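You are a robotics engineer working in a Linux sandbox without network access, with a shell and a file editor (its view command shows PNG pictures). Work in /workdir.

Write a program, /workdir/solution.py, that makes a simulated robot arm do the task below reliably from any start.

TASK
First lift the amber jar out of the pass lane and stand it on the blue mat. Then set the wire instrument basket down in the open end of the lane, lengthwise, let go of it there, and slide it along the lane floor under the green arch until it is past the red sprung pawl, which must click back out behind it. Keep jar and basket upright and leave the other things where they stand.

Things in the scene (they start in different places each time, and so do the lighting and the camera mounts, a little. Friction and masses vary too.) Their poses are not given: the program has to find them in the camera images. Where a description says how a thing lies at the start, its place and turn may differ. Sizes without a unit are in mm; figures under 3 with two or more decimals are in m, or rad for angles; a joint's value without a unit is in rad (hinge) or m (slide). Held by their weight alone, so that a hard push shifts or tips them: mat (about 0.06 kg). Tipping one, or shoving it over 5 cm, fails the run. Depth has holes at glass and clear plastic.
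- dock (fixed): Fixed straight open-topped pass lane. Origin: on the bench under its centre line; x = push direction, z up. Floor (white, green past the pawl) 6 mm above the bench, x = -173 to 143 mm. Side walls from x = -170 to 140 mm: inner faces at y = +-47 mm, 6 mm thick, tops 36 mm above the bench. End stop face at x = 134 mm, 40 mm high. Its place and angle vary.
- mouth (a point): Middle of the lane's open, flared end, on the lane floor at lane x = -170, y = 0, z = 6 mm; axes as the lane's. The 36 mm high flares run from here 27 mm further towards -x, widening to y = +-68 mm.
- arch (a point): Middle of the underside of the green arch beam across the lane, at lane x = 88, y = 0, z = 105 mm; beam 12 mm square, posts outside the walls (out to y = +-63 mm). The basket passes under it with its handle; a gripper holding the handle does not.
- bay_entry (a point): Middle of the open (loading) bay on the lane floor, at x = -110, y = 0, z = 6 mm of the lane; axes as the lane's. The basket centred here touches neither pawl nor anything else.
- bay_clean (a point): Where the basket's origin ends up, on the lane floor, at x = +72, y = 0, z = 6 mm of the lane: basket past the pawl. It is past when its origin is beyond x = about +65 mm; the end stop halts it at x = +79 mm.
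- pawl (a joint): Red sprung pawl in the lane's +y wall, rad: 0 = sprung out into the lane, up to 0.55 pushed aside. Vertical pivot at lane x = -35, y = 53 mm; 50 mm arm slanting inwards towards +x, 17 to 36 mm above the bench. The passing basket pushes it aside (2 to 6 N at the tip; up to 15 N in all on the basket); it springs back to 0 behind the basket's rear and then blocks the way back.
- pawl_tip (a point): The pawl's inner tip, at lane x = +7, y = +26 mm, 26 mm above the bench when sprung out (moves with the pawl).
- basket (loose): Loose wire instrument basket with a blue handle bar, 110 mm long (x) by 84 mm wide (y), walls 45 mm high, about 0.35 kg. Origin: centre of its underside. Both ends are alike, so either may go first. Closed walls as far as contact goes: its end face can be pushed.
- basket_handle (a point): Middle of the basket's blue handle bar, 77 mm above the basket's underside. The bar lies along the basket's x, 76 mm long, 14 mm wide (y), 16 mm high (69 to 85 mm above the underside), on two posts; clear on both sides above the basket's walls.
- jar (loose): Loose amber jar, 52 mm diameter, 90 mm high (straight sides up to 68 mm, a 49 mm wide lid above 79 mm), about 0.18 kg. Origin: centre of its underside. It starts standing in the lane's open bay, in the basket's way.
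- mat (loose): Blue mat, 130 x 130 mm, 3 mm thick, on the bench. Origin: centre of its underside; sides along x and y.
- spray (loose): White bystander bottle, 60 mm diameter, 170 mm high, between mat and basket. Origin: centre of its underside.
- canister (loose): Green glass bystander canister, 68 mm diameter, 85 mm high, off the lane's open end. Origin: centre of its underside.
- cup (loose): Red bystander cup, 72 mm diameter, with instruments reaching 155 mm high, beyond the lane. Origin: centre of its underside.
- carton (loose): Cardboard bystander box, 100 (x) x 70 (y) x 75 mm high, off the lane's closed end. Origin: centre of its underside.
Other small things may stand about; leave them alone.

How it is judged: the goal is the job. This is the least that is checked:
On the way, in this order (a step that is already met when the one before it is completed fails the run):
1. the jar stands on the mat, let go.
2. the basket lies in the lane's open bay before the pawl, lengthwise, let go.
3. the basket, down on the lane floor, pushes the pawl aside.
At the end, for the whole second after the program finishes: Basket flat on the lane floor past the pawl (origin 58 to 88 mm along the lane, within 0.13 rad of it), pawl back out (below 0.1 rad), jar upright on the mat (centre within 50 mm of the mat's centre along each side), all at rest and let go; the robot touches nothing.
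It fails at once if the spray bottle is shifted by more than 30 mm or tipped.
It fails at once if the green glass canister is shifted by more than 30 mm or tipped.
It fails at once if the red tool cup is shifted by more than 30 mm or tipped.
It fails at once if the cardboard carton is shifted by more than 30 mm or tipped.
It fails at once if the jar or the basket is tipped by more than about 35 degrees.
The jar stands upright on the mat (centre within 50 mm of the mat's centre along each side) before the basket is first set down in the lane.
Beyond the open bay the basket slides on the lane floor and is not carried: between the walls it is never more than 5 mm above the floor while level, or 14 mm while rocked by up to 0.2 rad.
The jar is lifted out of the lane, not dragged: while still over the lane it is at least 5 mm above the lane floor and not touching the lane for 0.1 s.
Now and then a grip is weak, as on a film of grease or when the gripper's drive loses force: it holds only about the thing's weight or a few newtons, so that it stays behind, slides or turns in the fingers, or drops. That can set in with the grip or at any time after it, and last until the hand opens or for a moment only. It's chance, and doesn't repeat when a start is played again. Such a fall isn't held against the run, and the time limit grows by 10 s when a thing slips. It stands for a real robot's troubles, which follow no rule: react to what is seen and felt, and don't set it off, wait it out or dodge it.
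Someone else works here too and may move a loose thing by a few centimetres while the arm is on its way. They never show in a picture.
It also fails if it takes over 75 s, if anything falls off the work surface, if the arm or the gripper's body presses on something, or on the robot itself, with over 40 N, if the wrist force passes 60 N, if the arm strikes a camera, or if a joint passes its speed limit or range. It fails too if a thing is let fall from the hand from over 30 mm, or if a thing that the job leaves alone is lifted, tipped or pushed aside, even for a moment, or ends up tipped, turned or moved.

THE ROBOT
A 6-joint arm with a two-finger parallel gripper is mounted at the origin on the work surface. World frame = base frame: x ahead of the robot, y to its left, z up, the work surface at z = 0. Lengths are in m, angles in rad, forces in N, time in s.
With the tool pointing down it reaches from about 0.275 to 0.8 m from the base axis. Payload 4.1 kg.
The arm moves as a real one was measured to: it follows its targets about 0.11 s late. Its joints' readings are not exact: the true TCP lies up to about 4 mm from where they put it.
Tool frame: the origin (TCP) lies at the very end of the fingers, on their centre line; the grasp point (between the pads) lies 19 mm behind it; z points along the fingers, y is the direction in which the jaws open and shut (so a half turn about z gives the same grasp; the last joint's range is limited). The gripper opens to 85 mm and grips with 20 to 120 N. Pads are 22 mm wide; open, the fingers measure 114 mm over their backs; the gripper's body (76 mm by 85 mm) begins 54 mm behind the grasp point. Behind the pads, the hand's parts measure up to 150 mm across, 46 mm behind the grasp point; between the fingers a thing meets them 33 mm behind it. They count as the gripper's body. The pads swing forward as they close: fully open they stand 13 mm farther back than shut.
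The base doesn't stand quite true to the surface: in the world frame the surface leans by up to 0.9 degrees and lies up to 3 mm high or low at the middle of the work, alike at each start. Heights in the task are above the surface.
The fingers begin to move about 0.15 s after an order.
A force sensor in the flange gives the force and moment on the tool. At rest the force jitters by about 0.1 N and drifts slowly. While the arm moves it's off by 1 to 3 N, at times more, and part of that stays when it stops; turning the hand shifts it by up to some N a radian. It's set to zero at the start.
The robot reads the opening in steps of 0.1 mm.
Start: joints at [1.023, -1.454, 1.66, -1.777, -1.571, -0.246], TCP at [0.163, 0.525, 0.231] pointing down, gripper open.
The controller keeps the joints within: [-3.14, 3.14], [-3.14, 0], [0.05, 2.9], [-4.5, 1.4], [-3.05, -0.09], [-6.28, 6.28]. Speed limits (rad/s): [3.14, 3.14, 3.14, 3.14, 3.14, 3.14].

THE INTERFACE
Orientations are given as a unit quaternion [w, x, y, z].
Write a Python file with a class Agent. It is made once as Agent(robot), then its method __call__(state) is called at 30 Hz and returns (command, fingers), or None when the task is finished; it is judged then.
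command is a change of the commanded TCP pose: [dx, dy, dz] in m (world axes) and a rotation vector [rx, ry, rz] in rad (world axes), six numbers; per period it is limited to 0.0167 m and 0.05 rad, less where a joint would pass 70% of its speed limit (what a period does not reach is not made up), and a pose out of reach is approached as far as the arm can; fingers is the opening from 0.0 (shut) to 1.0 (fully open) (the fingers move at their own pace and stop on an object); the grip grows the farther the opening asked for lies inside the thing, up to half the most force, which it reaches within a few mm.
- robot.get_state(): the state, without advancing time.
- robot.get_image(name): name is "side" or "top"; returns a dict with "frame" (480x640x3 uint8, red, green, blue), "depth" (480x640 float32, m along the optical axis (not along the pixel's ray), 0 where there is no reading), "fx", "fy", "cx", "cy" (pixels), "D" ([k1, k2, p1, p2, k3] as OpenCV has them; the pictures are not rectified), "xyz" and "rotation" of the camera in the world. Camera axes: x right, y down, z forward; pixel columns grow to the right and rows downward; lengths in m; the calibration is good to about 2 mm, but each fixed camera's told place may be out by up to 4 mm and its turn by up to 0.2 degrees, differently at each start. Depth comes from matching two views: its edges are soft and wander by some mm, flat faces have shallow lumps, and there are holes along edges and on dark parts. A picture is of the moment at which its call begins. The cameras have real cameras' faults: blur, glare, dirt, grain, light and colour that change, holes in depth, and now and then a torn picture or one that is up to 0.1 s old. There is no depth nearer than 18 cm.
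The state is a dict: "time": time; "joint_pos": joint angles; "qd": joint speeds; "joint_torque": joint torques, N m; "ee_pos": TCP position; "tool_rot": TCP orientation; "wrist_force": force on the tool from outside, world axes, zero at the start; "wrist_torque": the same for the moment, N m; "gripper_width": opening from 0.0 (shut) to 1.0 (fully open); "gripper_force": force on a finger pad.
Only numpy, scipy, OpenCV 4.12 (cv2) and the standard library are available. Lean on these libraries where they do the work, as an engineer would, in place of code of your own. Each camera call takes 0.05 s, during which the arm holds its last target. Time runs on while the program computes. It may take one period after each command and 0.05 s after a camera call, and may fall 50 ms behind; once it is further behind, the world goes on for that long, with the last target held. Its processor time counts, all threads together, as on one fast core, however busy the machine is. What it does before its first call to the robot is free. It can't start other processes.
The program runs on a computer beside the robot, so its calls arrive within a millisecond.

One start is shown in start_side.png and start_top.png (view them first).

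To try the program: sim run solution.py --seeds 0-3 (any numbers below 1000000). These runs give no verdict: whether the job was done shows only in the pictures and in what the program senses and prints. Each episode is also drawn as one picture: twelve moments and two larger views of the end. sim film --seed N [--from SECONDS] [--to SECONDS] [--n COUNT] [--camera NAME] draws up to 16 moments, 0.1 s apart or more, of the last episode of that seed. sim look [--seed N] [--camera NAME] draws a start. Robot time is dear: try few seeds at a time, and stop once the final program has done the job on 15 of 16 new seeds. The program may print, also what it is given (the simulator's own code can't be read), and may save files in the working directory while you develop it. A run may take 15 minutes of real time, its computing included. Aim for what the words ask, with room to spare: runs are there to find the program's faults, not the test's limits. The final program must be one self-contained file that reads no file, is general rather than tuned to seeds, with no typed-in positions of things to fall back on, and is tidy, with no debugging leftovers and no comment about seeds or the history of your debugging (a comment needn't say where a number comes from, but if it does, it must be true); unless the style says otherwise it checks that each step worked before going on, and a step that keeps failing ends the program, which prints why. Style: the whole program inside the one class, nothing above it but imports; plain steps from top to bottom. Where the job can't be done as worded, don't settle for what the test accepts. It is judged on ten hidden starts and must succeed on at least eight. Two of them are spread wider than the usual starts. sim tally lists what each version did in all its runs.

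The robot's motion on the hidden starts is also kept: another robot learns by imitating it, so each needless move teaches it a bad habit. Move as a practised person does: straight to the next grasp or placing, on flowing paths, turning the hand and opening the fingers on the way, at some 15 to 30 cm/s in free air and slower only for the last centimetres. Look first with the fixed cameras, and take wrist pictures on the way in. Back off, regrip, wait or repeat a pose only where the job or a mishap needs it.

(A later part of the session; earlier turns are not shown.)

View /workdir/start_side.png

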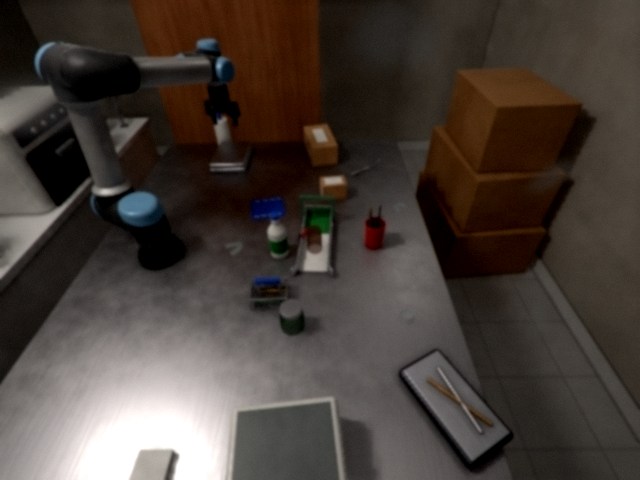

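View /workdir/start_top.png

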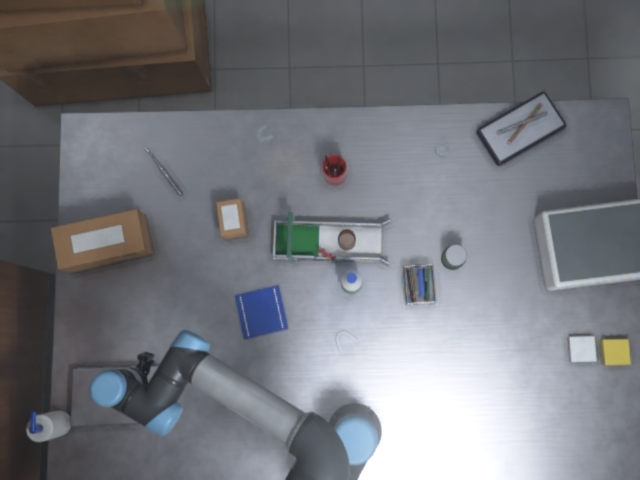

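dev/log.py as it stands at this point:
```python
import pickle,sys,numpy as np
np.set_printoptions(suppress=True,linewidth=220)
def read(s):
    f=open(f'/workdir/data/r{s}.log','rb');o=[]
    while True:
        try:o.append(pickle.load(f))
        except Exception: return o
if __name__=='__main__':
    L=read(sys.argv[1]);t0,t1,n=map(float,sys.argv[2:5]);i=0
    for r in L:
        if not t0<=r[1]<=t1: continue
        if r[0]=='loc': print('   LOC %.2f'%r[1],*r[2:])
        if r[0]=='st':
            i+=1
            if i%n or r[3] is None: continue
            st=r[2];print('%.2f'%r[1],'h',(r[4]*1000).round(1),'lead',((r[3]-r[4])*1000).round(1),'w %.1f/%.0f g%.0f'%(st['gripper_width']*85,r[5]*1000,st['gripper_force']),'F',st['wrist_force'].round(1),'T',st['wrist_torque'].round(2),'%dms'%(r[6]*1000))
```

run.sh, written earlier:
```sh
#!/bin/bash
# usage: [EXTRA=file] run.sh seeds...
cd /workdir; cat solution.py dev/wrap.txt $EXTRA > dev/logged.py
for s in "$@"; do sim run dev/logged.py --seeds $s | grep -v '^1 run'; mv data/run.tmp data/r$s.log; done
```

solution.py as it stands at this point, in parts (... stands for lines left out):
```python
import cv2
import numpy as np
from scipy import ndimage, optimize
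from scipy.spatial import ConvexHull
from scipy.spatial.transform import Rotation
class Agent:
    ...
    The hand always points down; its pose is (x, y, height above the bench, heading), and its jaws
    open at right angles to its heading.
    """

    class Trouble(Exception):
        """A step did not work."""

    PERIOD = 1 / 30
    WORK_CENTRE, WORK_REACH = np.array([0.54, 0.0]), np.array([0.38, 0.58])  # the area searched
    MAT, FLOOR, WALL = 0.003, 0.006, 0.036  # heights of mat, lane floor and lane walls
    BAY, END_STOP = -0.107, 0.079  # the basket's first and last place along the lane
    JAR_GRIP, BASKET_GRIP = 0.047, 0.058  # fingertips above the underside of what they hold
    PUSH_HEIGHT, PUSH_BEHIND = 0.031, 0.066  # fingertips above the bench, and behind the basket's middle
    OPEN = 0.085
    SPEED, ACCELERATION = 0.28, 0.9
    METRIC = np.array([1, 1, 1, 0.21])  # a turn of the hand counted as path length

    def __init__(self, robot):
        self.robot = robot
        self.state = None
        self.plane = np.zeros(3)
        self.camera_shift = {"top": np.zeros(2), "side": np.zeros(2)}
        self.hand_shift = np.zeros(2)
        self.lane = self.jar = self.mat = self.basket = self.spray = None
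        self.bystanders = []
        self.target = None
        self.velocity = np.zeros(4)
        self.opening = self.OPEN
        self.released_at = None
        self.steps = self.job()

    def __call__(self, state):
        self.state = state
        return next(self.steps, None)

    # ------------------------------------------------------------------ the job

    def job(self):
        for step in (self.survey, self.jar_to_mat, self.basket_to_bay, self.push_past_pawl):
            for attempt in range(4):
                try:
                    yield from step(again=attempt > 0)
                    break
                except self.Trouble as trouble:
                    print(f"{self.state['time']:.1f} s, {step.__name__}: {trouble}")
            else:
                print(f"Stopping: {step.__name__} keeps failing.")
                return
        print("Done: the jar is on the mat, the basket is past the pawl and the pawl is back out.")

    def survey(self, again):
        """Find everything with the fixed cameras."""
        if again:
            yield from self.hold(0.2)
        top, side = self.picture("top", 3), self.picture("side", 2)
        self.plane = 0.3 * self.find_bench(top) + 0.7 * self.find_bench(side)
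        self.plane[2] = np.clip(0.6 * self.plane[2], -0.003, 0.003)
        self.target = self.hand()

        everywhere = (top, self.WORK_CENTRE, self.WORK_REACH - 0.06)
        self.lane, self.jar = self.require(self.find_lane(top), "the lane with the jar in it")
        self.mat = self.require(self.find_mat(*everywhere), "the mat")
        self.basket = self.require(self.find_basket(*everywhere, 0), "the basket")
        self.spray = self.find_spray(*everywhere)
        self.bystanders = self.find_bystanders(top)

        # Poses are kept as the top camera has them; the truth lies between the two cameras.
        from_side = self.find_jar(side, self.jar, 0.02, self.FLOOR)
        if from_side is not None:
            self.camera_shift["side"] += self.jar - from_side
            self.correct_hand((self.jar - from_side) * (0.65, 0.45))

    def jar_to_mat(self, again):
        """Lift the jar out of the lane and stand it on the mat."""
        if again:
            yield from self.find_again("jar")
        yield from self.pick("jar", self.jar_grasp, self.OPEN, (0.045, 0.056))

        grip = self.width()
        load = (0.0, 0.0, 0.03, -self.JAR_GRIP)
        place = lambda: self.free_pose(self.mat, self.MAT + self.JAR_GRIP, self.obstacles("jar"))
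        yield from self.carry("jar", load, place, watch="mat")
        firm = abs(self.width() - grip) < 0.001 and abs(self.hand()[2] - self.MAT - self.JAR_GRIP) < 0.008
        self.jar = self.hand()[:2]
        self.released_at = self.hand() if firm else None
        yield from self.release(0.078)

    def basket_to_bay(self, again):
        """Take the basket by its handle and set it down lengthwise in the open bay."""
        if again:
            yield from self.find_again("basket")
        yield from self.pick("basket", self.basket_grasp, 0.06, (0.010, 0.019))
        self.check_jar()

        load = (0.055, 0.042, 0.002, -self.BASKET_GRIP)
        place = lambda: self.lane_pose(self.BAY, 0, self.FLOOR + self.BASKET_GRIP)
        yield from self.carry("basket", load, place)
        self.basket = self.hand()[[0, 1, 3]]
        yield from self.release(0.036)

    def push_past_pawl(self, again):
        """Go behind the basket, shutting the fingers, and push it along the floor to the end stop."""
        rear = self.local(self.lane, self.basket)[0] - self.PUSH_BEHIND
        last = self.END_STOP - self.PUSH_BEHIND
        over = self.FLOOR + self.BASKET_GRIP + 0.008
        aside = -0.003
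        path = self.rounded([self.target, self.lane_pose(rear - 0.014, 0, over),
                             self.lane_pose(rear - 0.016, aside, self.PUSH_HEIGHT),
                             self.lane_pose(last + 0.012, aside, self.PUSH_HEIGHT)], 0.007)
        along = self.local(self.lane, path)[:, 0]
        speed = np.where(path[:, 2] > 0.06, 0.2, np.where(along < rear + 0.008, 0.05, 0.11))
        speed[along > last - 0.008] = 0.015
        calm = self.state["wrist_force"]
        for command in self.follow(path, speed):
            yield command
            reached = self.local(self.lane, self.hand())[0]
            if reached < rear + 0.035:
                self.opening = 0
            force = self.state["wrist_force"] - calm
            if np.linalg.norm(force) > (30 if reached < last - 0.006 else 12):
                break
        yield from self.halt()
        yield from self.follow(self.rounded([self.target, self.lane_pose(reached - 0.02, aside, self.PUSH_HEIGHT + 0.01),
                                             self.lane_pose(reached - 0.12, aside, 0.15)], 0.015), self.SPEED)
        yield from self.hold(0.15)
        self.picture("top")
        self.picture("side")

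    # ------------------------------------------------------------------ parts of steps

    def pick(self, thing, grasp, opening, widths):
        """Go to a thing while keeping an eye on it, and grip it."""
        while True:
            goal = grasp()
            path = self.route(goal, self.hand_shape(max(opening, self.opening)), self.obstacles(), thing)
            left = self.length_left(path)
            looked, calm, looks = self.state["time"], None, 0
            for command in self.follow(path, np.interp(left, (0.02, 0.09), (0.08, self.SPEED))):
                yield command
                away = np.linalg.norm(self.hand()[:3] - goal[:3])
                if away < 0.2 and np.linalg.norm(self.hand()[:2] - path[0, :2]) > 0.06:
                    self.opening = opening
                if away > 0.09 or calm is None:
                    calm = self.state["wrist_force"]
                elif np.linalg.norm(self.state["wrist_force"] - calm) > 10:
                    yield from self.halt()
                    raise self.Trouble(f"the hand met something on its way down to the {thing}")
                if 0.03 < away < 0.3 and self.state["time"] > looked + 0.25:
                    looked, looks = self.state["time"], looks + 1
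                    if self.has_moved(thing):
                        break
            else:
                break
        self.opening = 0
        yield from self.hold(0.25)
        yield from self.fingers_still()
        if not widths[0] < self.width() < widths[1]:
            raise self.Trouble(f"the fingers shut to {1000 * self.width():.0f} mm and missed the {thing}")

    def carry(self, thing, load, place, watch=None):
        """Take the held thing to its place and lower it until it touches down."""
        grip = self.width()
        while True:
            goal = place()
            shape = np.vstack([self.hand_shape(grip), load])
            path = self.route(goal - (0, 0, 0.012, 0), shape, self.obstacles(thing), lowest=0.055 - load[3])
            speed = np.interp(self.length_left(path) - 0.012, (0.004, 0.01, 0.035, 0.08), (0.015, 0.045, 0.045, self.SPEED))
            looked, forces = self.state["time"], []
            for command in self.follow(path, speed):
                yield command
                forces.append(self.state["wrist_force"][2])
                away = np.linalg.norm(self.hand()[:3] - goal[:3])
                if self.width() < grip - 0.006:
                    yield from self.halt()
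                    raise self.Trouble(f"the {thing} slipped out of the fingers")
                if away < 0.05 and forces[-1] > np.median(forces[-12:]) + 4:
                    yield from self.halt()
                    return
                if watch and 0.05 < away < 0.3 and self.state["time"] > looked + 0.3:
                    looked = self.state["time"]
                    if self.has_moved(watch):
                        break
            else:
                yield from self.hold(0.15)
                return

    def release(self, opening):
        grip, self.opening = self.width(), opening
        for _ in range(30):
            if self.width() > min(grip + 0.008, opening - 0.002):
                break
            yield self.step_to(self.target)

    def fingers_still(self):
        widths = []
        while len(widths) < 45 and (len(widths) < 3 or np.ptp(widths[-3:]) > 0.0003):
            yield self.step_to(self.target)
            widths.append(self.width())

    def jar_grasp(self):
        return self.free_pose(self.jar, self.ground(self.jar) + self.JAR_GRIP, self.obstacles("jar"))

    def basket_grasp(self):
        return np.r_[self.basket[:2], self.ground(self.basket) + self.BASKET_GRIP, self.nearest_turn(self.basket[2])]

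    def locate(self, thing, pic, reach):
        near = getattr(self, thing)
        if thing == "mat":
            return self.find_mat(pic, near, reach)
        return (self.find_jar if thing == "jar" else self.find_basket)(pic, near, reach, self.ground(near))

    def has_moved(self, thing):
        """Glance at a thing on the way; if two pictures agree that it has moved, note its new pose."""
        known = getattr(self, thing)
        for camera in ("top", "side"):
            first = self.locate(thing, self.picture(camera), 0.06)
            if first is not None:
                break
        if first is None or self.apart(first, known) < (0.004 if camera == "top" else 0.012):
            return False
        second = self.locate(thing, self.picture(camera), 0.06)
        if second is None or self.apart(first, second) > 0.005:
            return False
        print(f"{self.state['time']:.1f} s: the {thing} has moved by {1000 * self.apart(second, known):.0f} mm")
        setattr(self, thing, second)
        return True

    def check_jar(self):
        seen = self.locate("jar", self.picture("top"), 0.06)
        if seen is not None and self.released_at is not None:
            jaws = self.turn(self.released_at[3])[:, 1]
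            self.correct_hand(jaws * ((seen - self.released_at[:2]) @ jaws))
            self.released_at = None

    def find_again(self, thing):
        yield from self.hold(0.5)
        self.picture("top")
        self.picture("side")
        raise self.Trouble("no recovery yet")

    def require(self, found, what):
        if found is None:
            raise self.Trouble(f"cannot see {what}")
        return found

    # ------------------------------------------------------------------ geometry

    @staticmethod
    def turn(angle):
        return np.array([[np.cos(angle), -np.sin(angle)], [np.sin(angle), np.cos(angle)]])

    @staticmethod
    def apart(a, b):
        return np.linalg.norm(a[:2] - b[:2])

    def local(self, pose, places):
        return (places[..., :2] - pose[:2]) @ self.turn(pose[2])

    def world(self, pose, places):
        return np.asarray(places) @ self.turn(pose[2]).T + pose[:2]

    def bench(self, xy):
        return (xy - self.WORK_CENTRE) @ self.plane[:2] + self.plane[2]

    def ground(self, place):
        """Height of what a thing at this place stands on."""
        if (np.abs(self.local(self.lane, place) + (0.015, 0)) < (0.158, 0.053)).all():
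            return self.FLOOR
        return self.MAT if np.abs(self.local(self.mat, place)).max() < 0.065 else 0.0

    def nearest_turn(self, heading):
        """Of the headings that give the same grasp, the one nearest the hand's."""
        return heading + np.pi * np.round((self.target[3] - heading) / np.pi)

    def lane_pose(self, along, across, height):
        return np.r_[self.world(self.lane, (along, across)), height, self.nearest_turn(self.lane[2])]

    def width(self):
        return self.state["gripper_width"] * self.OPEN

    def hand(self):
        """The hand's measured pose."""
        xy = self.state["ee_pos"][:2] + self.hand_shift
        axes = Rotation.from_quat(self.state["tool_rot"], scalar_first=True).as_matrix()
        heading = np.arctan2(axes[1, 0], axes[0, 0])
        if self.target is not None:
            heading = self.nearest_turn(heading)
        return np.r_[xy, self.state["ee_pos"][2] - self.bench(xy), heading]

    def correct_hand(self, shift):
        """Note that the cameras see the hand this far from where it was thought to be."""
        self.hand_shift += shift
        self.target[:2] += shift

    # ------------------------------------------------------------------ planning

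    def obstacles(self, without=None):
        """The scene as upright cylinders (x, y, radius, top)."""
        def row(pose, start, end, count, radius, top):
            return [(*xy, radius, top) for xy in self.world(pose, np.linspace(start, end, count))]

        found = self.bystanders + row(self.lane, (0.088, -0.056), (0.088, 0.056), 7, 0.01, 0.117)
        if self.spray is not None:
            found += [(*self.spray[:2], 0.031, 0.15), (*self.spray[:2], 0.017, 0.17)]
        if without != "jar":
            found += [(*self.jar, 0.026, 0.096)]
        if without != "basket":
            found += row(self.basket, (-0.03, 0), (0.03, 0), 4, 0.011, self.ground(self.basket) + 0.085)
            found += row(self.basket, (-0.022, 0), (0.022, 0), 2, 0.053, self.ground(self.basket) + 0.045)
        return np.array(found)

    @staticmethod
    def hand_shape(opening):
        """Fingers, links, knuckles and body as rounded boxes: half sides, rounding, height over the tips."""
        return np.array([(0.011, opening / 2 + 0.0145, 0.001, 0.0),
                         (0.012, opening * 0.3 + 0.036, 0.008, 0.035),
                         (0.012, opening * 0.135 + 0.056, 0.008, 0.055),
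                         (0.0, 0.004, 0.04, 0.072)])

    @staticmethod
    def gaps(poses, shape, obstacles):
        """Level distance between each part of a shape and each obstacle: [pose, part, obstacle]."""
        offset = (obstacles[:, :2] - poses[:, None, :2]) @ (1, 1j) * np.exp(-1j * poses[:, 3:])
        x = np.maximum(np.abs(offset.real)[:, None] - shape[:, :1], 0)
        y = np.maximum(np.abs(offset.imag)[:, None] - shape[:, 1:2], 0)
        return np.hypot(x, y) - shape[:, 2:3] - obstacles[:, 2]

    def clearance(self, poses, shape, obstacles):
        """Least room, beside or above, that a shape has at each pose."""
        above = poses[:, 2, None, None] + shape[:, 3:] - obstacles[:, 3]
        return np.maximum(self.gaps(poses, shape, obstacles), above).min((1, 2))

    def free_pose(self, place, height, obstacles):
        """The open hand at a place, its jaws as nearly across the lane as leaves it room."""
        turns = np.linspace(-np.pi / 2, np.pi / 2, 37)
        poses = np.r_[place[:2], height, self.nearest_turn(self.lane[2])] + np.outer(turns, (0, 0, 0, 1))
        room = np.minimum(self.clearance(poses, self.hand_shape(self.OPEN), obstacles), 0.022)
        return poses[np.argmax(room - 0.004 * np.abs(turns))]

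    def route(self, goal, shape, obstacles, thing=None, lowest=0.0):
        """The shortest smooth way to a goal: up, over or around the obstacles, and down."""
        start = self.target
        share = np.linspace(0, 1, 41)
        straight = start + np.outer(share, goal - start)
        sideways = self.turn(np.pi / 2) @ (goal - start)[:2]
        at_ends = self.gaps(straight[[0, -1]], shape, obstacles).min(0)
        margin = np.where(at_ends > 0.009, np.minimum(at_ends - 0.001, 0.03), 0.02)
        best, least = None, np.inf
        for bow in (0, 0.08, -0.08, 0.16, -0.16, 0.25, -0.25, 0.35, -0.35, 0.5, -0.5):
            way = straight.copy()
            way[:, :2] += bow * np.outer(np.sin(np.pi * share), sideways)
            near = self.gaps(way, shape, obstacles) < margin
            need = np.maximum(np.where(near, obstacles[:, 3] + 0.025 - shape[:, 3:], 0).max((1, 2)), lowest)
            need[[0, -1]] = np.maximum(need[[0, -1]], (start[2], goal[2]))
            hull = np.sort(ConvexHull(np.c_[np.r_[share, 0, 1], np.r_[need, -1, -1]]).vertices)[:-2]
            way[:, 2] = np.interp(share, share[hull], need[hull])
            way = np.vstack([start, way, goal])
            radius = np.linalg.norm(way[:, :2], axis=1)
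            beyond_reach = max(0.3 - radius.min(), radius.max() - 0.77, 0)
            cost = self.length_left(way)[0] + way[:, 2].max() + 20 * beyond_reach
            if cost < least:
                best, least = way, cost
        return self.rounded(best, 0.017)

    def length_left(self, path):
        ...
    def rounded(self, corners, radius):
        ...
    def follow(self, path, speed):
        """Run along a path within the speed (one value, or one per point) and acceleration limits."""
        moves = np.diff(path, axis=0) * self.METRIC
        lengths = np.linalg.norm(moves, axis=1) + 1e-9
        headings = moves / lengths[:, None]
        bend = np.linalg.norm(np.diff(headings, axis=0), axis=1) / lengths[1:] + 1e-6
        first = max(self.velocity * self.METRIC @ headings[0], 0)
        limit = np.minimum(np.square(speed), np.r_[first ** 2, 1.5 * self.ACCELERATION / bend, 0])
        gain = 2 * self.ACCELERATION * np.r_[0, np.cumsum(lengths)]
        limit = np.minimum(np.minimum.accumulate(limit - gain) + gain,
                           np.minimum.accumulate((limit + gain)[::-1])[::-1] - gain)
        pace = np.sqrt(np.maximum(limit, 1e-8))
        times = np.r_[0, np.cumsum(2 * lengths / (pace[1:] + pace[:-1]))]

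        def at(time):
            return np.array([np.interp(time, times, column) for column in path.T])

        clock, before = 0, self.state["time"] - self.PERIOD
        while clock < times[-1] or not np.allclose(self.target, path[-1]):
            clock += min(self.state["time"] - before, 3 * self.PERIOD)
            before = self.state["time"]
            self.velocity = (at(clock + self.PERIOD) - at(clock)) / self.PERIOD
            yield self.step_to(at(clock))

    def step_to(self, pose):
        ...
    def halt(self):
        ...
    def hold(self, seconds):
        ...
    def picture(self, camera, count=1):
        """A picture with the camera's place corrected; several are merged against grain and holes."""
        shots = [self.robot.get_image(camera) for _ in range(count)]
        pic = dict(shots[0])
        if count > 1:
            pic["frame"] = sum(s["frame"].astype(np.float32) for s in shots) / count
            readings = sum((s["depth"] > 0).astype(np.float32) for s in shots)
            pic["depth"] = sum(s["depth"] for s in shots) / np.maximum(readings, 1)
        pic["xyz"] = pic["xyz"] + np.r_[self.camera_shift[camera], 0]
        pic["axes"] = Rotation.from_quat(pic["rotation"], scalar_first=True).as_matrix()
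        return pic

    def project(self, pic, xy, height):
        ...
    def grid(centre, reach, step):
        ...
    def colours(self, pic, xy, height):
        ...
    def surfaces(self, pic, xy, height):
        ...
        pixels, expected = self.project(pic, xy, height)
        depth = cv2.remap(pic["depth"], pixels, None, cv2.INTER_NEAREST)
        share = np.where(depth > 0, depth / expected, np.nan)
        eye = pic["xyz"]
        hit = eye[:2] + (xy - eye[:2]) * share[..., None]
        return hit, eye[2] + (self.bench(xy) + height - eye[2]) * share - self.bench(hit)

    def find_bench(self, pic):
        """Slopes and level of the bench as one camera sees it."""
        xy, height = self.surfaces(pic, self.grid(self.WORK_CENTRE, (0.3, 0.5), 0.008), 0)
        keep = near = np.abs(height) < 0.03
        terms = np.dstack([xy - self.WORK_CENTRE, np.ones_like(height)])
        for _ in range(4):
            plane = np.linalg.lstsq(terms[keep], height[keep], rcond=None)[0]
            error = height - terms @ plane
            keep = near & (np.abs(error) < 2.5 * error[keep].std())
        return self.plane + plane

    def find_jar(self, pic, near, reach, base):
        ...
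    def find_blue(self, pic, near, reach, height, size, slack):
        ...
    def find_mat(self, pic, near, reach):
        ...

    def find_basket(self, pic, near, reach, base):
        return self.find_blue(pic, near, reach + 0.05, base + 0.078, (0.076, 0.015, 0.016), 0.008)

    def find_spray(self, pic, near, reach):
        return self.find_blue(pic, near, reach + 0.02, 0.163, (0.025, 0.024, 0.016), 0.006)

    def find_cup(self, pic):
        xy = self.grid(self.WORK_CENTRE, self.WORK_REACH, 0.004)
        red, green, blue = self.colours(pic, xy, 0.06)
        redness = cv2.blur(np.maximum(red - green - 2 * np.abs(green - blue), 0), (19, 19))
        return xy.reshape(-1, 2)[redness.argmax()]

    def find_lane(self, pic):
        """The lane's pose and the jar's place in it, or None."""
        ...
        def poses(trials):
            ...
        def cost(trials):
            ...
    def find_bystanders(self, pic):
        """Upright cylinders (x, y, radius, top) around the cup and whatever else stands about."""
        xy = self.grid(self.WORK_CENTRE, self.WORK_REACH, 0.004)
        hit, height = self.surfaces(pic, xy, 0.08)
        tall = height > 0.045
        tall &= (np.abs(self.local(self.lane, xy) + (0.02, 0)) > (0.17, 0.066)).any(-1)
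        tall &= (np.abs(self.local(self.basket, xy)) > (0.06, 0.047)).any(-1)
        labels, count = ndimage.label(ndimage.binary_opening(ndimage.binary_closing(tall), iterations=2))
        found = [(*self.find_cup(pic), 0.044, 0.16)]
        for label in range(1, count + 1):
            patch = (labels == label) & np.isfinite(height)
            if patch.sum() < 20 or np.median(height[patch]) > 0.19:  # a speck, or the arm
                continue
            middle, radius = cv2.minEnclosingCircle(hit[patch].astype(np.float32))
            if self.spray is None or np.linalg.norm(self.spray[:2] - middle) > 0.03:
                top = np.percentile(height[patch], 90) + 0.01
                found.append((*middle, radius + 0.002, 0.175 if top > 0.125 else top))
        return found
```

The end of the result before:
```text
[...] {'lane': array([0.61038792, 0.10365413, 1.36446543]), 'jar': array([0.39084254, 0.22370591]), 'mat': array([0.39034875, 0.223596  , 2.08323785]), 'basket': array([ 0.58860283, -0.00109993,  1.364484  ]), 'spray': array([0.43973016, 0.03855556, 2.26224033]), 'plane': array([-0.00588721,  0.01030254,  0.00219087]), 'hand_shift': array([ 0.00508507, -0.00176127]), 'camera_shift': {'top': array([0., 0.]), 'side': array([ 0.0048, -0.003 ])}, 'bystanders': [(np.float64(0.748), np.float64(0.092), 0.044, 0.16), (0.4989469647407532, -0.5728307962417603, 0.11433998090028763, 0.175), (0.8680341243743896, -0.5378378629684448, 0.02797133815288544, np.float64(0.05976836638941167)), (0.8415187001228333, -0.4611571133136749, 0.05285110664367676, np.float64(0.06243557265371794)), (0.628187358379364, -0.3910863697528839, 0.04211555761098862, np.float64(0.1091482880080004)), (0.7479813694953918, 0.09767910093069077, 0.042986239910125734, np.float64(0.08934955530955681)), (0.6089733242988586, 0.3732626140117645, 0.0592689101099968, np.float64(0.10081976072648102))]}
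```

```bash
cd /workdir; python3 - <<'E'
s=open('solution.py').read()
a=s.index("    PERIOD = 1 / 30"); b=s.index("    # ------------------------------------------------------------------ geometry")
s=s[:a]+'''    PERIOD = 1 / 30
    WORK_CENTRE, WORK_REACH = np.array([0.54, 0.0]), np.array([0.38, 0.58])  # the area searched
    MAT, FLOOR, WALL = 0.003, 0.006, 0.036  # heights of mat, lane floor and lane walls
    BAY, END_STOP = -0.104, 0.079  # the basket's first and last place along the lane
    JAR_GRIP, BASKET_GRIP = 0.047, 0.058  # fingertips above the underside of what they hold
    PUSH_HEIGHT, PUSH_BEHIND = 0.031, 0.066  # fingertips above the bench, and behind the basket's middle
    OPEN = 0.085
    SPEED, ACCELERATION = 0.28, 0.9
    WARY, CREEP = 0.025, 0.012  # speeds where a touch is possible, and where it is due
    METRIC = np.array([1, 1, 1, 0.21])  # counts a turn of the hand as path length

    def __init__(self, robot):
        self.robot = robot
        self.state = None
        self.plane = np.zeros(3)  # the bench's two slopes and its level
        self.lane = self.jar = self.mat = self.basket = self.spray = None
        self.bystanders = []
        self.hand_shift = np.zeros(2)  # from the arm's readings to the top camera's
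        self.side_shift = {"jar": np.zeros(2), "basket": np.zeros(2)}  # the same from the side camera's
        self.jar_left_at = None  # the hand's pose on letting go of the jar
        self.target = None  # the commanded pose
        self.velocity = np.zeros(4)
        self.opening = self.OPEN
        self.steps = self.job()

    def __call__(self, state):
        self.state = state
        return next(self.steps, None)

    # ------------------------------------------------------------------ the job

    def job(self):
        for step in (self.survey, self.jar_to_mat, self.basket_to_bay, self.push_past_pawl):
            for attempt in range(4):
                try:
                    yield from step(again=attempt > 0)
                    break
                except self.Trouble as trouble:
                    print(f"{self.state['time']:.1f} s, {step.__name__}: {trouble}")
            else:
                print(f"Stopping: {step.__name__} keeps failing.")
                return
        print("Done: the jar is on the mat, the basket is past the pawl and the pawl is back out.")

    def survey(self, again):
        """Find everything with the fixed cameras."""
        if again:
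            yield from self.hold(0.2)
        top, side = self.picture("top", 3), self.picture("side", 2)
        self.plane = 0.3 * self.find_bench(top) + 0.7 * self.find_bench(side)
        self.plane[2] = np.clip(0.6 * self.plane[2], -0.003, 0.003)
        self.target = self.hand()

        everywhere = (top, self.WORK_CENTRE, self.WORK_REACH - 0.06)
        self.lane, self.jar = self.require(self.find_lane(top), "the lane with the jar in it")
        self.mat = self.require(self.find_mat(*everywhere), "the mat")
        self.basket = self.require(self.find_basket(*everywhere, 0), "the basket")
        self.spray = self.find_spray(*everywhere)
        self.bystanders = [self.find_cup(top)] + self.find_bystanders(top)

        # Poses are kept as the top camera has them; the truth lies between the two cameras.
        jar = self.find_jar(side, self.jar, 0.02, self.FLOOR)
        basket = self.find_basket(side, self.basket, 0.03, 0)
        shift = np.zeros(2) if jar is None else self.jar - jar
        trusted = basket is not None and self.apart(basket[:2] + shift, self.basket) < 0.015
        self.side_shift = {"jar": shift, "basket": (self.basket - basket)[:2] if trusted else shift}
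        self.correct_hand(shift * (0.65, 0.45))

    def jar_to_mat(self, again):
        """Lift the jar out of the lane and stand it on the mat."""
        if again:
            yield from self.find_again("jar")
            if self.jar_off_centre() < 0.035:
                return
        yield from self.pick("jar", self.jar_grasp, opening=self.OPEN, size=0.05, depth=0.043)

        def place():
            return self.open_hand_at(self.mat, self.MAT + self.JAR_GRIP)

        grip = self.width()
        early = yield from self.carry("jar", (0, 0, 0.03, -self.JAR_GRIP), place, wary=0.022, onto="mat")
        self.jar = self.hand()[:2]
        self.jar_left_at = self.hand() if abs(early) < 0.015 and self.width() > grip - 0.001 else None
        yield from self.release(0.078)

    def basket_to_bay(self, again):
        """Take the basket by its handle and set it down lengthwise in the open bay."""
        if again:
            yield from self.find_again("basket")
            if self.jar_off_centre() > 0.044:
                yield from self.jar_to_mat(again=False)
        yield from self.pick("basket", self.basket_grasp, opening=0.06, size=0.014, depth=0.027)
        if self.jar_off_centre() > 0.044:
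            raise self.Trouble("the jar does not stand well on the mat")

        ahead = self.local(self.target[[0, 1, 3]], self.basket)[0]
        below = self.target[2] - self.basket_base(self.basket)
        load = (0.055 + abs(ahead), 0.042, 0.002, -below)
        across = 0

        def place():
            pose = self.lane_pose(self.BAY, across, self.FLOOR + below)
            pose[:2] -= self.turn(pose[3]) @ (ahead, 0)
            return pose

        for _ in range(4):
            early = yield from self.carry("basket", load, place, wary=0.035)
            self.basket = np.r_[self.world(self.target[[0, 1, 3]], (ahead, 0)), self.target[3]]
            if early < 0.023:
                yield from self.release(0.036)
                return
            print(f"{self.state['time']:.1f} s: the basket met the top of a wall; moving it over")
            across -= 0.005 * self.touched_side(below)
        raise self.Trouble("the basket does not go down between the walls")

    def push_past_pawl(self, again):
        """Go behind the basket, shutting the fingers, and push it along the floor to the end stop."""
        last = self.END_STOP - self.PUSH_BEHIND
        rim = self.FLOOR + 0.045
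        if again:
            yield from self.glance("basket", "top")
        first = self.local(self.lane, self.basket)[0] - self.PUSH_BEHIND
        behind = first - (0.022 if again else 0.013)
        aside = self.push_line(behind, last)
        if again:
            self.opening = 0
            over = self.lane_pose(behind, aside, rim + 0.03)
            yield from self.move(self.route(over, self.hand_shape(0), self.obstacles("basket")))

        path = self.rounded([self.target, self.lane_pose(behind, aside, rim + 0.02),
                             self.lane_pose(behind, aside, self.PUSH_HEIGHT),
                             self.lane_pose(last + 0.014, aside, self.PUSH_HEIGHT)], 0.006)
        going_down = np.interp(path[:, 2] - rim, (-0.01, -0.004, 0.006, 0.012), (0.06, self.WARY, self.WARY, 0.2))
        pushing = np.interp(self.local(self.lane, path)[:, 0] - last, (-0.04, -0.016, -0.004), (0.12, 0.035, self.CREEP))
        forward = np.r_[self.turn(self.lane[2])[:, 0], 0]
        calm, resistance, stopped = self.state["wrist_force"], [], False
        for command, _ in self.follow(path, np.where(path[:, 2] > self.PUSH_HEIGHT + 0.001, going_down, pushing)):
            yield command
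            reached = self.local(self.lane, self.hand())[0]
            if reached < first + 0.03:
                self.opening = 0
            force = self.state["wrist_force"] - calm
            resistance.append(-force @ forward)
            on_rim = self.hand()[2] > self.PUSH_HEIGHT + 0.004 and force[2] > 6
            at_end = reached > last - 0.01 and resistance[-1] > np.median(resistance[-10:]) + 4
            stopped = on_rim or at_end or np.linalg.norm(force) > 24
            if stopped:
                yield from self.recoil()
                break
        self.basket = np.r_[self.world(self.lane, (reached + self.PUSH_BEHIND, 0)), self.lane[2]]

        back = max(reached - 0.11, min(reached - 0.004, -0.14))
        yield from self.move(self.rounded([self.target, self.lane_pose(reached - 0.004, aside, self.target[2]),
                                           self.lane_pose(back, aside, 0.12)], 0.006))
        if not stopped or abs(reached - last) > 0.012:
            raise self.Trouble(f"the push ended {1000 * (last - reached):.0f} mm before where the end stop should be")
        yield from self.hold(0.1)
        if not any(self.pawl_is_out(self.picture(camera)) for camera in ("top", "top", "side", "top")):
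            raise self.Trouble("the pawl has not sprung back out")

    # ------------------------------------------------------------------ parts of steps

    def pick(self, thing, grasp, opening, size, depth):
        """Go to a thing, keeping an eye on it, and grip it; the fingertips end `depth` below its top."""
        moved = True
        while moved:
            moved = False
            path = self.route(grasp(), self.hand_shape(max(opening, self.opening)), self.obstacles())
            lengths = self.length_left(path)
            glances = [(at, camera) for at, camera in ((depth + 0.12, "top"), (depth + 0.03, "side")) if at < lengths[0]]
            calm = self.state["wrist_force"]
            for command, left in self.follow(path, np.interp(lengths, (0.02, 0.11), (0.07, self.SPEED))):
                yield command
                if opening > self.opening or self.hand()[2] > 0.105:
                    self.opening = opening
                if np.linalg.norm(self.state["wrist_force"] - calm) > 12 and left < depth + 0.02:
                    yield from self.recoil()
                    raise self.Trouble(f"the hand met something on its way down to the {thing}")
                if left > depth + 0.02:
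                    calm = 0.8 * calm + 0.2 * self.state["wrist_force"]
                if glances and left < glances[0][0]:
                    moved = yield from self.glance(thing, glances.pop(0)[1])
                    if moved:
                        break

        self.opening = 0
        yield from self.hold(0.03)
        self.look_around(thing)
        yield from self.hold(0.17)
        yield from self.fingers_still()
        if abs(self.width() - size) > 0.005:
            raise self.Trouble(f"the fingers shut to {1000 * self.width():.0f} mm and missed the {thing}")
        if self.state["gripper_force"] < 15:
            raise self.Trouble(f"the grip on the {thing} is weak")

    def carry(self, thing, load, place, wary, onto=None):
        """Take the held thing to its place and lower it until it touches. Returns how early it did."""
        grip = self.width()
        shape = np.vstack([self.hand_shape(grip), load])
        spare = 0.012 if self.target[2] + load[3] < 0.01 else 0.025
        sagged, changed = False, True
        while changed:
            changed = False
            goal = place()
            path = self.route(goal - (0, 0, spare, 0), shape, self.obstacles(thing), lowest=0.058 - load[3])
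            lengths = self.length_left(path) - spare
            speed = np.interp(lengths, (0.001, 0.004, wary, wary + 0.04), (self.CREEP, self.WARY, self.WARY, self.SPEED))
            glance_due, forces = onto and lengths[0] > 0.23, []
            for command, left in self.follow(path, speed):
                yield command
                if self.width() < grip - 0.006:
                    getattr(self, thing)[:2] = self.hand()[:2]
                    yield from self.brake()
                    raise self.Trouble(f"the {thing} slipped out of the fingers")
                forces.append(self.state["wrist_force"][2])
                if left - spare < wary - 0.003 and forces[-1] > np.median(forces[-12:]) + 4:
                    yield from self.recoil()
                    return self.hand()[2] - goal[2]
                if self.width() < grip - 0.0015 and not sagged:  # slid down to a narrower part
                    print(f"{self.state['time']:.1f} s: the {thing} has slid in the fingers")
                    sagged, changed, wary = True, True, wary + 0.025
                    load = shape[-1] = shape[-1] - (0, 0, 0, 0.025)
                elif glance_due and left - spare < 0.23:
                    glance_due = False
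                    changed = yield from self.glance(onto, "top")
                if changed:
                    break
        getattr(self, thing)[:2] = self.hand()[:2]
        raise self.Trouble(f"the {thing} was not felt to touch down")

    def touched_side(self, below):
        """+1 if the held basket rests on the lane's +y wall, -1 if on the other, by the wrist's moment."""
        force, moment = self.touch
        moment = moment - np.cross((0, 0, -0.25 - below), force)
        return np.sign(moment[:2] @ self.turn(self.lane[2])[:, 0])

    def release(self, opening):
        grip, self.opening = self.width(), opening
        for _ in range(45):
            if self.width() > min(grip + 0.008, opening - 0.002):
                return
            yield from self.hold(self.PERIOD)
        raise self.Trouble("the fingers do not open")

    def fingers_still(self):
        widths = []
        while len(widths) < 60 and (len(widths) < 3 or np.ptp(widths[-3:]) > 0.0003):
            yield from self.hold(self.PERIOD)
            widths.append(self.width())

    def find_again(self, thing):
        """After a mishap: let go, lift clear and look, moving aside only if the arm hides the thing."""
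        yield from self.release(self.OPEN if thing == "jar" else 0.06)
        clear = np.r_[self.target[:2], max(self.target[2], 0.125), self.target[3]]
        yield from self.move(self.rounded([self.target, clear], 0.01))
        yield from self.fingers_still()
        seen = self.locate_surely(thing, "side", 0.03)
        if seen is None or self.apart(seen, self.picked_from) > 0.015:
            # The forearm is clockwise of the hand, so a swing that way uncovers the place soonest.
            swing = -0.17 / np.linalg.norm(clear[:2])
            aside = np.r_[self.turn(swing) @ clear[:2], 0.2, clear[3]]
            yield from self.move(self.route(aside, self.hand_shape(self.OPEN), self.obstacles(), lowest=0.15))
            yield from self.hold(0.1)
            seen = self.locate_surely(thing, "top", 0.16)
        setattr(self, thing, self.require(seen, f"the {thing} standing upright"))

    def glance(self, thing, camera):
        """Look at a thing in passing. True if it has moved, in which case its pose is renewed."""
        yield self.step_to(self.target + self.velocity * (self.PERIOD + 0.022))  # bridges the camera's pause
        known = getattr(self, thing)
        least = 0.004 if camera == "top" else 0.009
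        seen = self.locate(thing, self.picture(camera), 0.06)
        if seen is None or self.apart(seen, known) < least:
            return False
        second = self.locate(thing, self.picture(camera), 0.06)
        seen = seen if second is None else second
        if self.apart(seen, known) < least:
            return False
        print(f"{self.state['time']:.1f} s: the {thing} has moved by {1000 * self.apart(seen, known):.0f} mm")
        setattr(self, thing, seen)
        return True

    def look_around(self, gripped):
        """While the fingers shut on one thing, renew the poses of the others that are in view."""
        top = self.picture("top")
        for thing in ("mat", "basket", "jar"):
            if thing == gripped:
                continue
            seen = self.locate(thing, top, 0.06)
            if thing == "jar" and seen is None:
                seen = self.locate(thing, self.picture("side"), 0.06)
            if seen is not None:
                setattr(self, thing, seen)
        if self.spray is not None:
            seen = self.find_spray(top, self.spray, 0.06)
            self.spray = self.spray if seen is None else seen
        for new in self.find_bystanders(top):
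            for old in self.bystanders:
                if 0.012 < self.apart(new, old) < 0.06 and abs(new[2] - old[2]) < 0.005:
                    old[:2] = new[:2]

        # The jaws centred the jar, so where it is seen on the mat tells the cameras' error along them.
        if gripped == "basket" and self.jar_left_at is not None:
            error = self.local(self.jar_left_at[[0, 1, 3]], self.jar)[1]
            if abs(error) < 0.012:
                shift = error * self.turn(self.jar_left_at[3])[:, 1]
                self.correct_hand(shift)
            self.jar_left_at = None

    def jar_off_centre(self):
        return np.abs(self.local(self.mat, self.jar)).max()

    def require(self, found, what):
        if found is None:
            raise self.Trouble(f"cannot see {what}")
        return found

'''+s[b:]
s=s.replace('''        self.opening = 0
        yield from self.hold(0.03)
''','''        self.opening = 0
        self.picked_from = getattr(self, thing).copy()
        yield from self.hold(self.PERIOD)
''')
s=s.replace('''        self.target = None  # the commanded pose
''','''        self.picked_from = None  # where the thing last gripped stood
        self.wrenches = []  # the wrist's readings so far
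        self.target = None  # the commanded pose
''').replace('''        self.state = state
        return next''','''        self.state = state
        self.wrenches.append((state["wrist_force"], state["wrist_torque"]))
        return next''').replace("        force, moment = self.touch\n","        force, moment = np.mean(self.wrenches[-3:-1], 0) - np.mean(self.wrenches[-8:-4], 0)\n")
s=s.replace('''    def nearest_turn(''','''    def basket_base(self, pose):
        """Height of the basket's underside, which is raised where it lies across a wall."""
        along, across = self.local(self.lane, pose)
        half_width = np.abs(self.turn(pose[2] - self.lane[2])[1]) @ (0.055, 0.042)
        if -0.22 < along < 0.14 and 0.054 - half_width < abs(across) < 0.044 + half_width:
            return self.WALL if abs(across) < half_width - 0.047 else 0.02
        return self.ground(pose)

    def nearest_turn(''')
a=s.index("    def free_pose"); b=s.index("    def route")
s=s[:a]+'''    def open_hand_at(self, place, height):
        """The open hand around the jar at a place, its jaws as nearly across the lane as leaves it room."""
        turns = np.linspace(-np.pi / 2, np.pi / 2, 37)
        poses = np.r_[place[:2], height, self.nearest_turn(self.lane[2])] + np.outer(turns, (0, 0, 0, 1))
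        room = self.clearance(poses, self.hand_shape(self.OPEN), self.obstacles("jar"))
        return poses[np.argmax(np.minimum(room, 0.022) - 0.004 * np.abs(turns))]

    def jar_grasp(self):
        return self.open_hand_at(self.jar, self.ground(self.jar) + self.JAR_GRIP)

    def basket_grasp(self):
        """The hand around the handle, as near its middle as leaves it room."""
        along, higher = np.mgrid[-0.018:0.018:7j, 0:0.009:4j].reshape(2, -1)
        poses = np.c_[self.world(self.basket, np.outer(along, (1, 0))),
                      self.basket_base(self.basket) + self.BASKET_GRIP + higher,
                      np.full_like(along, self.nearest_turn(self.basket[2]))]
        room = self.clearance(poses, self.hand_shape(0.06), self.obstacles("basket"))
        return poses[np.argmax(np.minimum(room, 0.012) - 0.1 * (np.abs(along) + higher))]

    def push_line(self, start, end):
        """How far off the lane's centre line to push: away from the pawl, and from things beside the lane."""
        def merit(aside):
            poses = np.linspace(*(self.lane_pose(along, aside, self.PUSH_HEIGHT) for along in (start, end)), 15)
            room = self.clearance(poses, self.hand_shape(0), self.obstacles("basket")).min()
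            return min(room, 0.016) - 0.3 * abs(aside + 0.002)

        return max(np.linspace(-0.014, 0.004, 7), key=merit)

'''+s[b:]
s=s.replace("obstacles, thing=None, lowest=0.0)","obstacles, lowest=0.0)")
s=s.replace('''            found += row(self.basket, (-0.03, 0), (0.03, 0), 4, 0.011, self.ground(self.basket) + 0.085)
            found += row(self.basket, (-0.022, 0), (0.022, 0), 2, 0.053, self.ground(self.basket) + 0.045)
''','''            base = self.basket_base(self.basket)
            found += row(self.basket, (-0.03, 0), (0.03, 0), 4, 0.011, base + 0.085)
            found += row(self.basket, (-0.022, 0), (0.022, 0), 2, 0.053, base + 0.045)
''')
s=s.replace('''        """Run along a path within the speed (one value, or one per point) and acceleration limits."""''','''        """Commands along a path, each with the length left. The speed limit may differ per point."""''')
a=s.index("        clock, before = 0,"); b=s.index("    def hold(")
s=s[:a]+'''        left = self.length_left(path)
        clock, before = 0, self.state["time"] - self.PERIOD
        while clock < times[-1] or not np.allclose(self.target, path[-1]):
            clock += min(self.state["time"] - before, 0.12)
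            before = self.state["time"]
            self.velocity = (at(clock + self.PERIOD) - at(clock)) / self.PERIOD
            yield self.step_to(at(clock)), np.interp(clock, times, left)

    def move(self, path):
        for command, _ in self.follow(path, self.SPEED):
            yield command

    def step_to(self, pose):
        """The command that takes the target towards a pose, within one period's limits."""
        change = pose - self.target
        x, y = self.target[:2]
        last_joint = change[3] - (x * change[1] - y * change[0]) / (x * x + y * y)
        change /= max(1, np.linalg.norm(change[:3]) / 0.0158, abs(change[3]) / 0.049, abs(last_joint) / 0.068)
        rise = change[2] + change[:2] @ self.plane[:2]
        self.target = self.target + change
        return np.array([change[0], change[1], rise, 0, 0, change[3]]), self.opening / self.OPEN

    def brake(self):
        while (speed := np.linalg.norm(self.velocity * self.METRIC)) > 0.08:
            self.velocity *= 1 - 0.08 / speed
            yield self.step_to(self.target + self.velocity * self.PERIOD)
        self.velocity = np.zeros(4)

    def recoil(self):
        """Stop at a touch: reverse the target's lead for one period, then stay where the touch was."""
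        here = self.hand()
        self.velocity = np.zeros(4)
        yield self.step_to(2 * here - self.target)
        while not np.allclose(self.target, here):
            yield self.step_to(here)

'''+s[b:]
s=s.replace('''        """A picture with the camera's place corrected; several are merged against grain and holes."""''','''        """A picture, or several merged against grain and holes."""''').replace("pic = dict(shots[0])","pic = dict(shots[0], camera=camera)").replace('''        pic["xyz"] = pic["xyz"] + np.r_[self.camera_shift[camera], 0]\n''','')
s=s.replace('''    def find_bench(''','''    def locate(self, thing, pic, reach):
        """The pose of jar, basket or mat near where it last was, or None."""
        near = getattr(self, thing)
        if thing == "mat":
            return self.find_mat(pic, near, reach)
        seen = (self.find_jar if thing == "jar" else self.find_basket)(pic, near, reach, self.ground(near))
        if seen is not None and pic["camera"] == "side":
            seen[:2] += self.side_shift[thing]
        return seen

    def locate_surely(self, thing, camera, reach):
        """A pose on which two pictures agree, or None."""
        sightings = []
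        for _ in range(4):
            seen = self.locate(thing, self.picture(camera), reach)
            if seen is not None:
                if any(self.apart(seen, earlier) < 0.004 for earlier in sightings):
                    return seen
                sightings.append(seen)
        return None

    def pawl_is_out(self, pic):
        """Whether the pawl's red shows where its inner end stands when sprung out."""
        tip = np.linspace((-0.008, 0.036), (0.004, 0.028), 8)
        red, green, _ = self.colours(pic, self.world(self.lane, [tip, tip * (1, -1) - (0.01, 0)]), 0.032)
        pawl, bare_floor = ((red - green) / (red + 20)).mean(1)
        return pawl > max(bare_floor, 0) + 0.06

    def find_bench(''')
s=s.replace('''    def find_cup(self, pic):
''','''    def find_cup(self, pic):
        """A cylinder around the red cup and its instruments, which hardly show in the depth."""
''').replace("return xy.reshape(-1, 2)[redness.argmax()]","return np.r_[xy.reshape(-1, 2)[redness.argmax()], 0.044, 0.16]")
s=s.replace("found = [(*self.find_cup(pic), 0.044, 0.16)]","found = []").replace("around the cup and whatever else stands about","around whatever else stands about").replace("found.append((*middle, radius + 0.002, 0.175 if top > 0.125 else top))","found.append(np.r_[middle, radius + 0.002, 0.175 if top > 0.125 else top])")
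open('solution.py','w').write(s)
w=open('dev/wrap.txt').read().replace("'camera_shift'","'side_shift'")
w+='''    def carry(s,*a,**k):
        e=yield from super().carry(*a,**k); print('touch',a[0],'early %.1f'%(e*1000),'t %.1f'%s.state['time']); return e
'''
open('dev/wrap.txt','w').write(w)
E
dev/run.sh 0 5 6 122; for s in 0 5 6 122; do echo $s; python3 dev/log.py $s 0 99 9999; done
```

```text
seed 0: ran (23.8 s, 0.15 s of it while the program computed)
  peaks (forces smoothed over 0.04 s; joint_speed as a share of its limit): {'wrist_N': 10.31, 'joint_speed': 0.23}
  printed:
    shift [3.1 1.1]
    touch jar early 0.5 t 7.0
    shift [-1.1  0.3]
    11.4 s, basket_to_bay: the basket slipped out of the fingers
    touch basket early 0.7 t 17.3
    Done: the jar is on the mat, the basket is past the pawl and the pawl is back out.
seed 0 drawn, picture: /workdir/pics/film_23_0.png
seed 5: ran (22.67 s, 0.12 s of it while the program computed)
  peaks (forces smoothed over 0.04 s; joint_speed as a share of its limit): {'wrist_N': 10.92, 'joint_speed': 0.35}
  printed:
    shift [ 0.2 -1.9]
    touch jar early -0.6 t 7.6
    shift [-2.1  0.3]
    touch basket early -1.0 t 16.2
    Done: the jar is on the mat, the basket is past the pawl and the pawl is back out.
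seed 5 drawn, picture: /workdir/pics/film_24_5.png
seed 6: ran (21.56 s, 0.14 s of it while the program computed)
  peaks (forces smoothed over 0.04 s; joint_speed as a share of its limit): {'wrist_N': 10.9, 'joint_speed': 0.3}
  printed:
    shift [-1.4 -3.6]
    touch jar early 0.5 t 7.1
    shift [-0.  0.]
    touch basket early -0.3 t 14.8
    Done: the jar is on the mat, the basket is past the pawl and the pawl is back out.
seed 6 drawn, picture: /workdir/pics/film_25_6.png
seed 122: ran (22.39 s, 0.17 s of it while the program computed)
  peaks (forces smoothed over 0.04 s; joint_speed as a share of its limit): {'wrist_N': 11.01, 'joint_speed': 0.24}; upsets: ['mat was moved 25 mm at 6.4 s']
  printed:
    shift [-6.4  0.4]
    touch jar early 1.0 t 8.2
    shift [-2.5  0.4]
    touch basket early 0.6 t 15.7
    Done: the jar is on the mat, the basket is past the pawl and the pawl is back out.
seed 122 drawn, picture: /workdir/pics/film_26_122.png
0
   LOC 2.73 jar top [0. 0.] 0.107 0.167
   LOC 3.08 jar side [ 0.3 -0.3] 0.022 0.129
   LOC 3.83 mat top None 0.258 0.056
   LOC 3.83 basket top [0.1 0.1 6.7] 0.28 0.056
   LOC 4.98 mat top None 0.198 0.105
   LOC 9.30 basket top None 0.107 0.142
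   LOC 9.68 basket side [-0.3  0.1 27.4] 0.018 0.118
   LOC 10.37 mat top [-2.2  1.3 54.8] 0.489 0.06
   LOC 10.37 jar top [-0.9  1.2] 0.489 0.06
   LOC 12.05 basket side [-0.5  1.2 -8.5] 0.002 0.138
   LOC 12.05 basket side [-0.5  1.3 -1.9] 0.002 0.138
   LOC 12.35 basket side [-0.2  0.5 -4.8] 0.002 0.123
   LOC 13.03 mat top [  0.1   0.1 146.7] 0.489 0.06
   LOC 13.03 jar top [0. 0.] 0.489 0.06
5
   LOC 2.54 jar top [0. 0.] 0.109 0.152
   LOC 2.89 jar side None 0.018 0.133
   LOC 3.67 mat top [   -0.      0.5 -5975.7] 0.402 0.055
   LOC 3.67 basket top [ 2.5 -2.   8.7] 0.342 0.055
   LOC 5.46 mat top [ -0.    0.1 252.2] 0.194 0.124
   LOC 10.64 basket top None 0.105 0.143
   LOC 11.03 basket side None 0.019 0.114
   LOC 11.68 mat top [  -0.2   -1.3 5999.6] 0.689 0.061
   LOC 11.68 jar top [-2.1  0.6] 0.689 0.061
6
   LOC 2.42 jar top [0. 0.] 0.118 0.141
   LOC 2.77 jar side [-1.2  0. ] 0.026 0.124
   LOC 3.52 mat top [   0.3    0.2 1223. ] 0.332 0.056
   LOC 3.52 basket top [-0.1 -0.2  2.6] 0.187 0.056
   LOC 5.08 mat top None 0.188 0.113
   LOC 9.36 basket top None 0.078 0.185
   LOC 9.74 basket side None 0.012 0.12
   LOC 10.39 mat top [   -1.8     0.8 -1532.1] 0.462 0.061
   LOC 10.39 jar top [0.  0.6] 0.462 0.061
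122
   LOC 3.26 jar top [ 0.6 -1.8] 0.106 0.168
   LOC 3.61 jar side [ 0.9 -0.6] 0.022 0.129
   LOC 4.36 mat top [ 0.2  0.1 -7.1] 0.419 0.056
   LOC 4.36 basket top None 0.213 0.056
   LOC 6.21 mat top [-0.  -0.1 -7.6] 0.178 0.187
   LOC 10.76 basket top None 0.114 0.123
   LOC 11.14 basket side None 0.024 0.112
   LOC 11.82 mat top [  -4.1  -30.9 1538.8] 0.499 0.06
   LOC 11.82 jar top [-2.7 -0.6] 0.499 0.06
```

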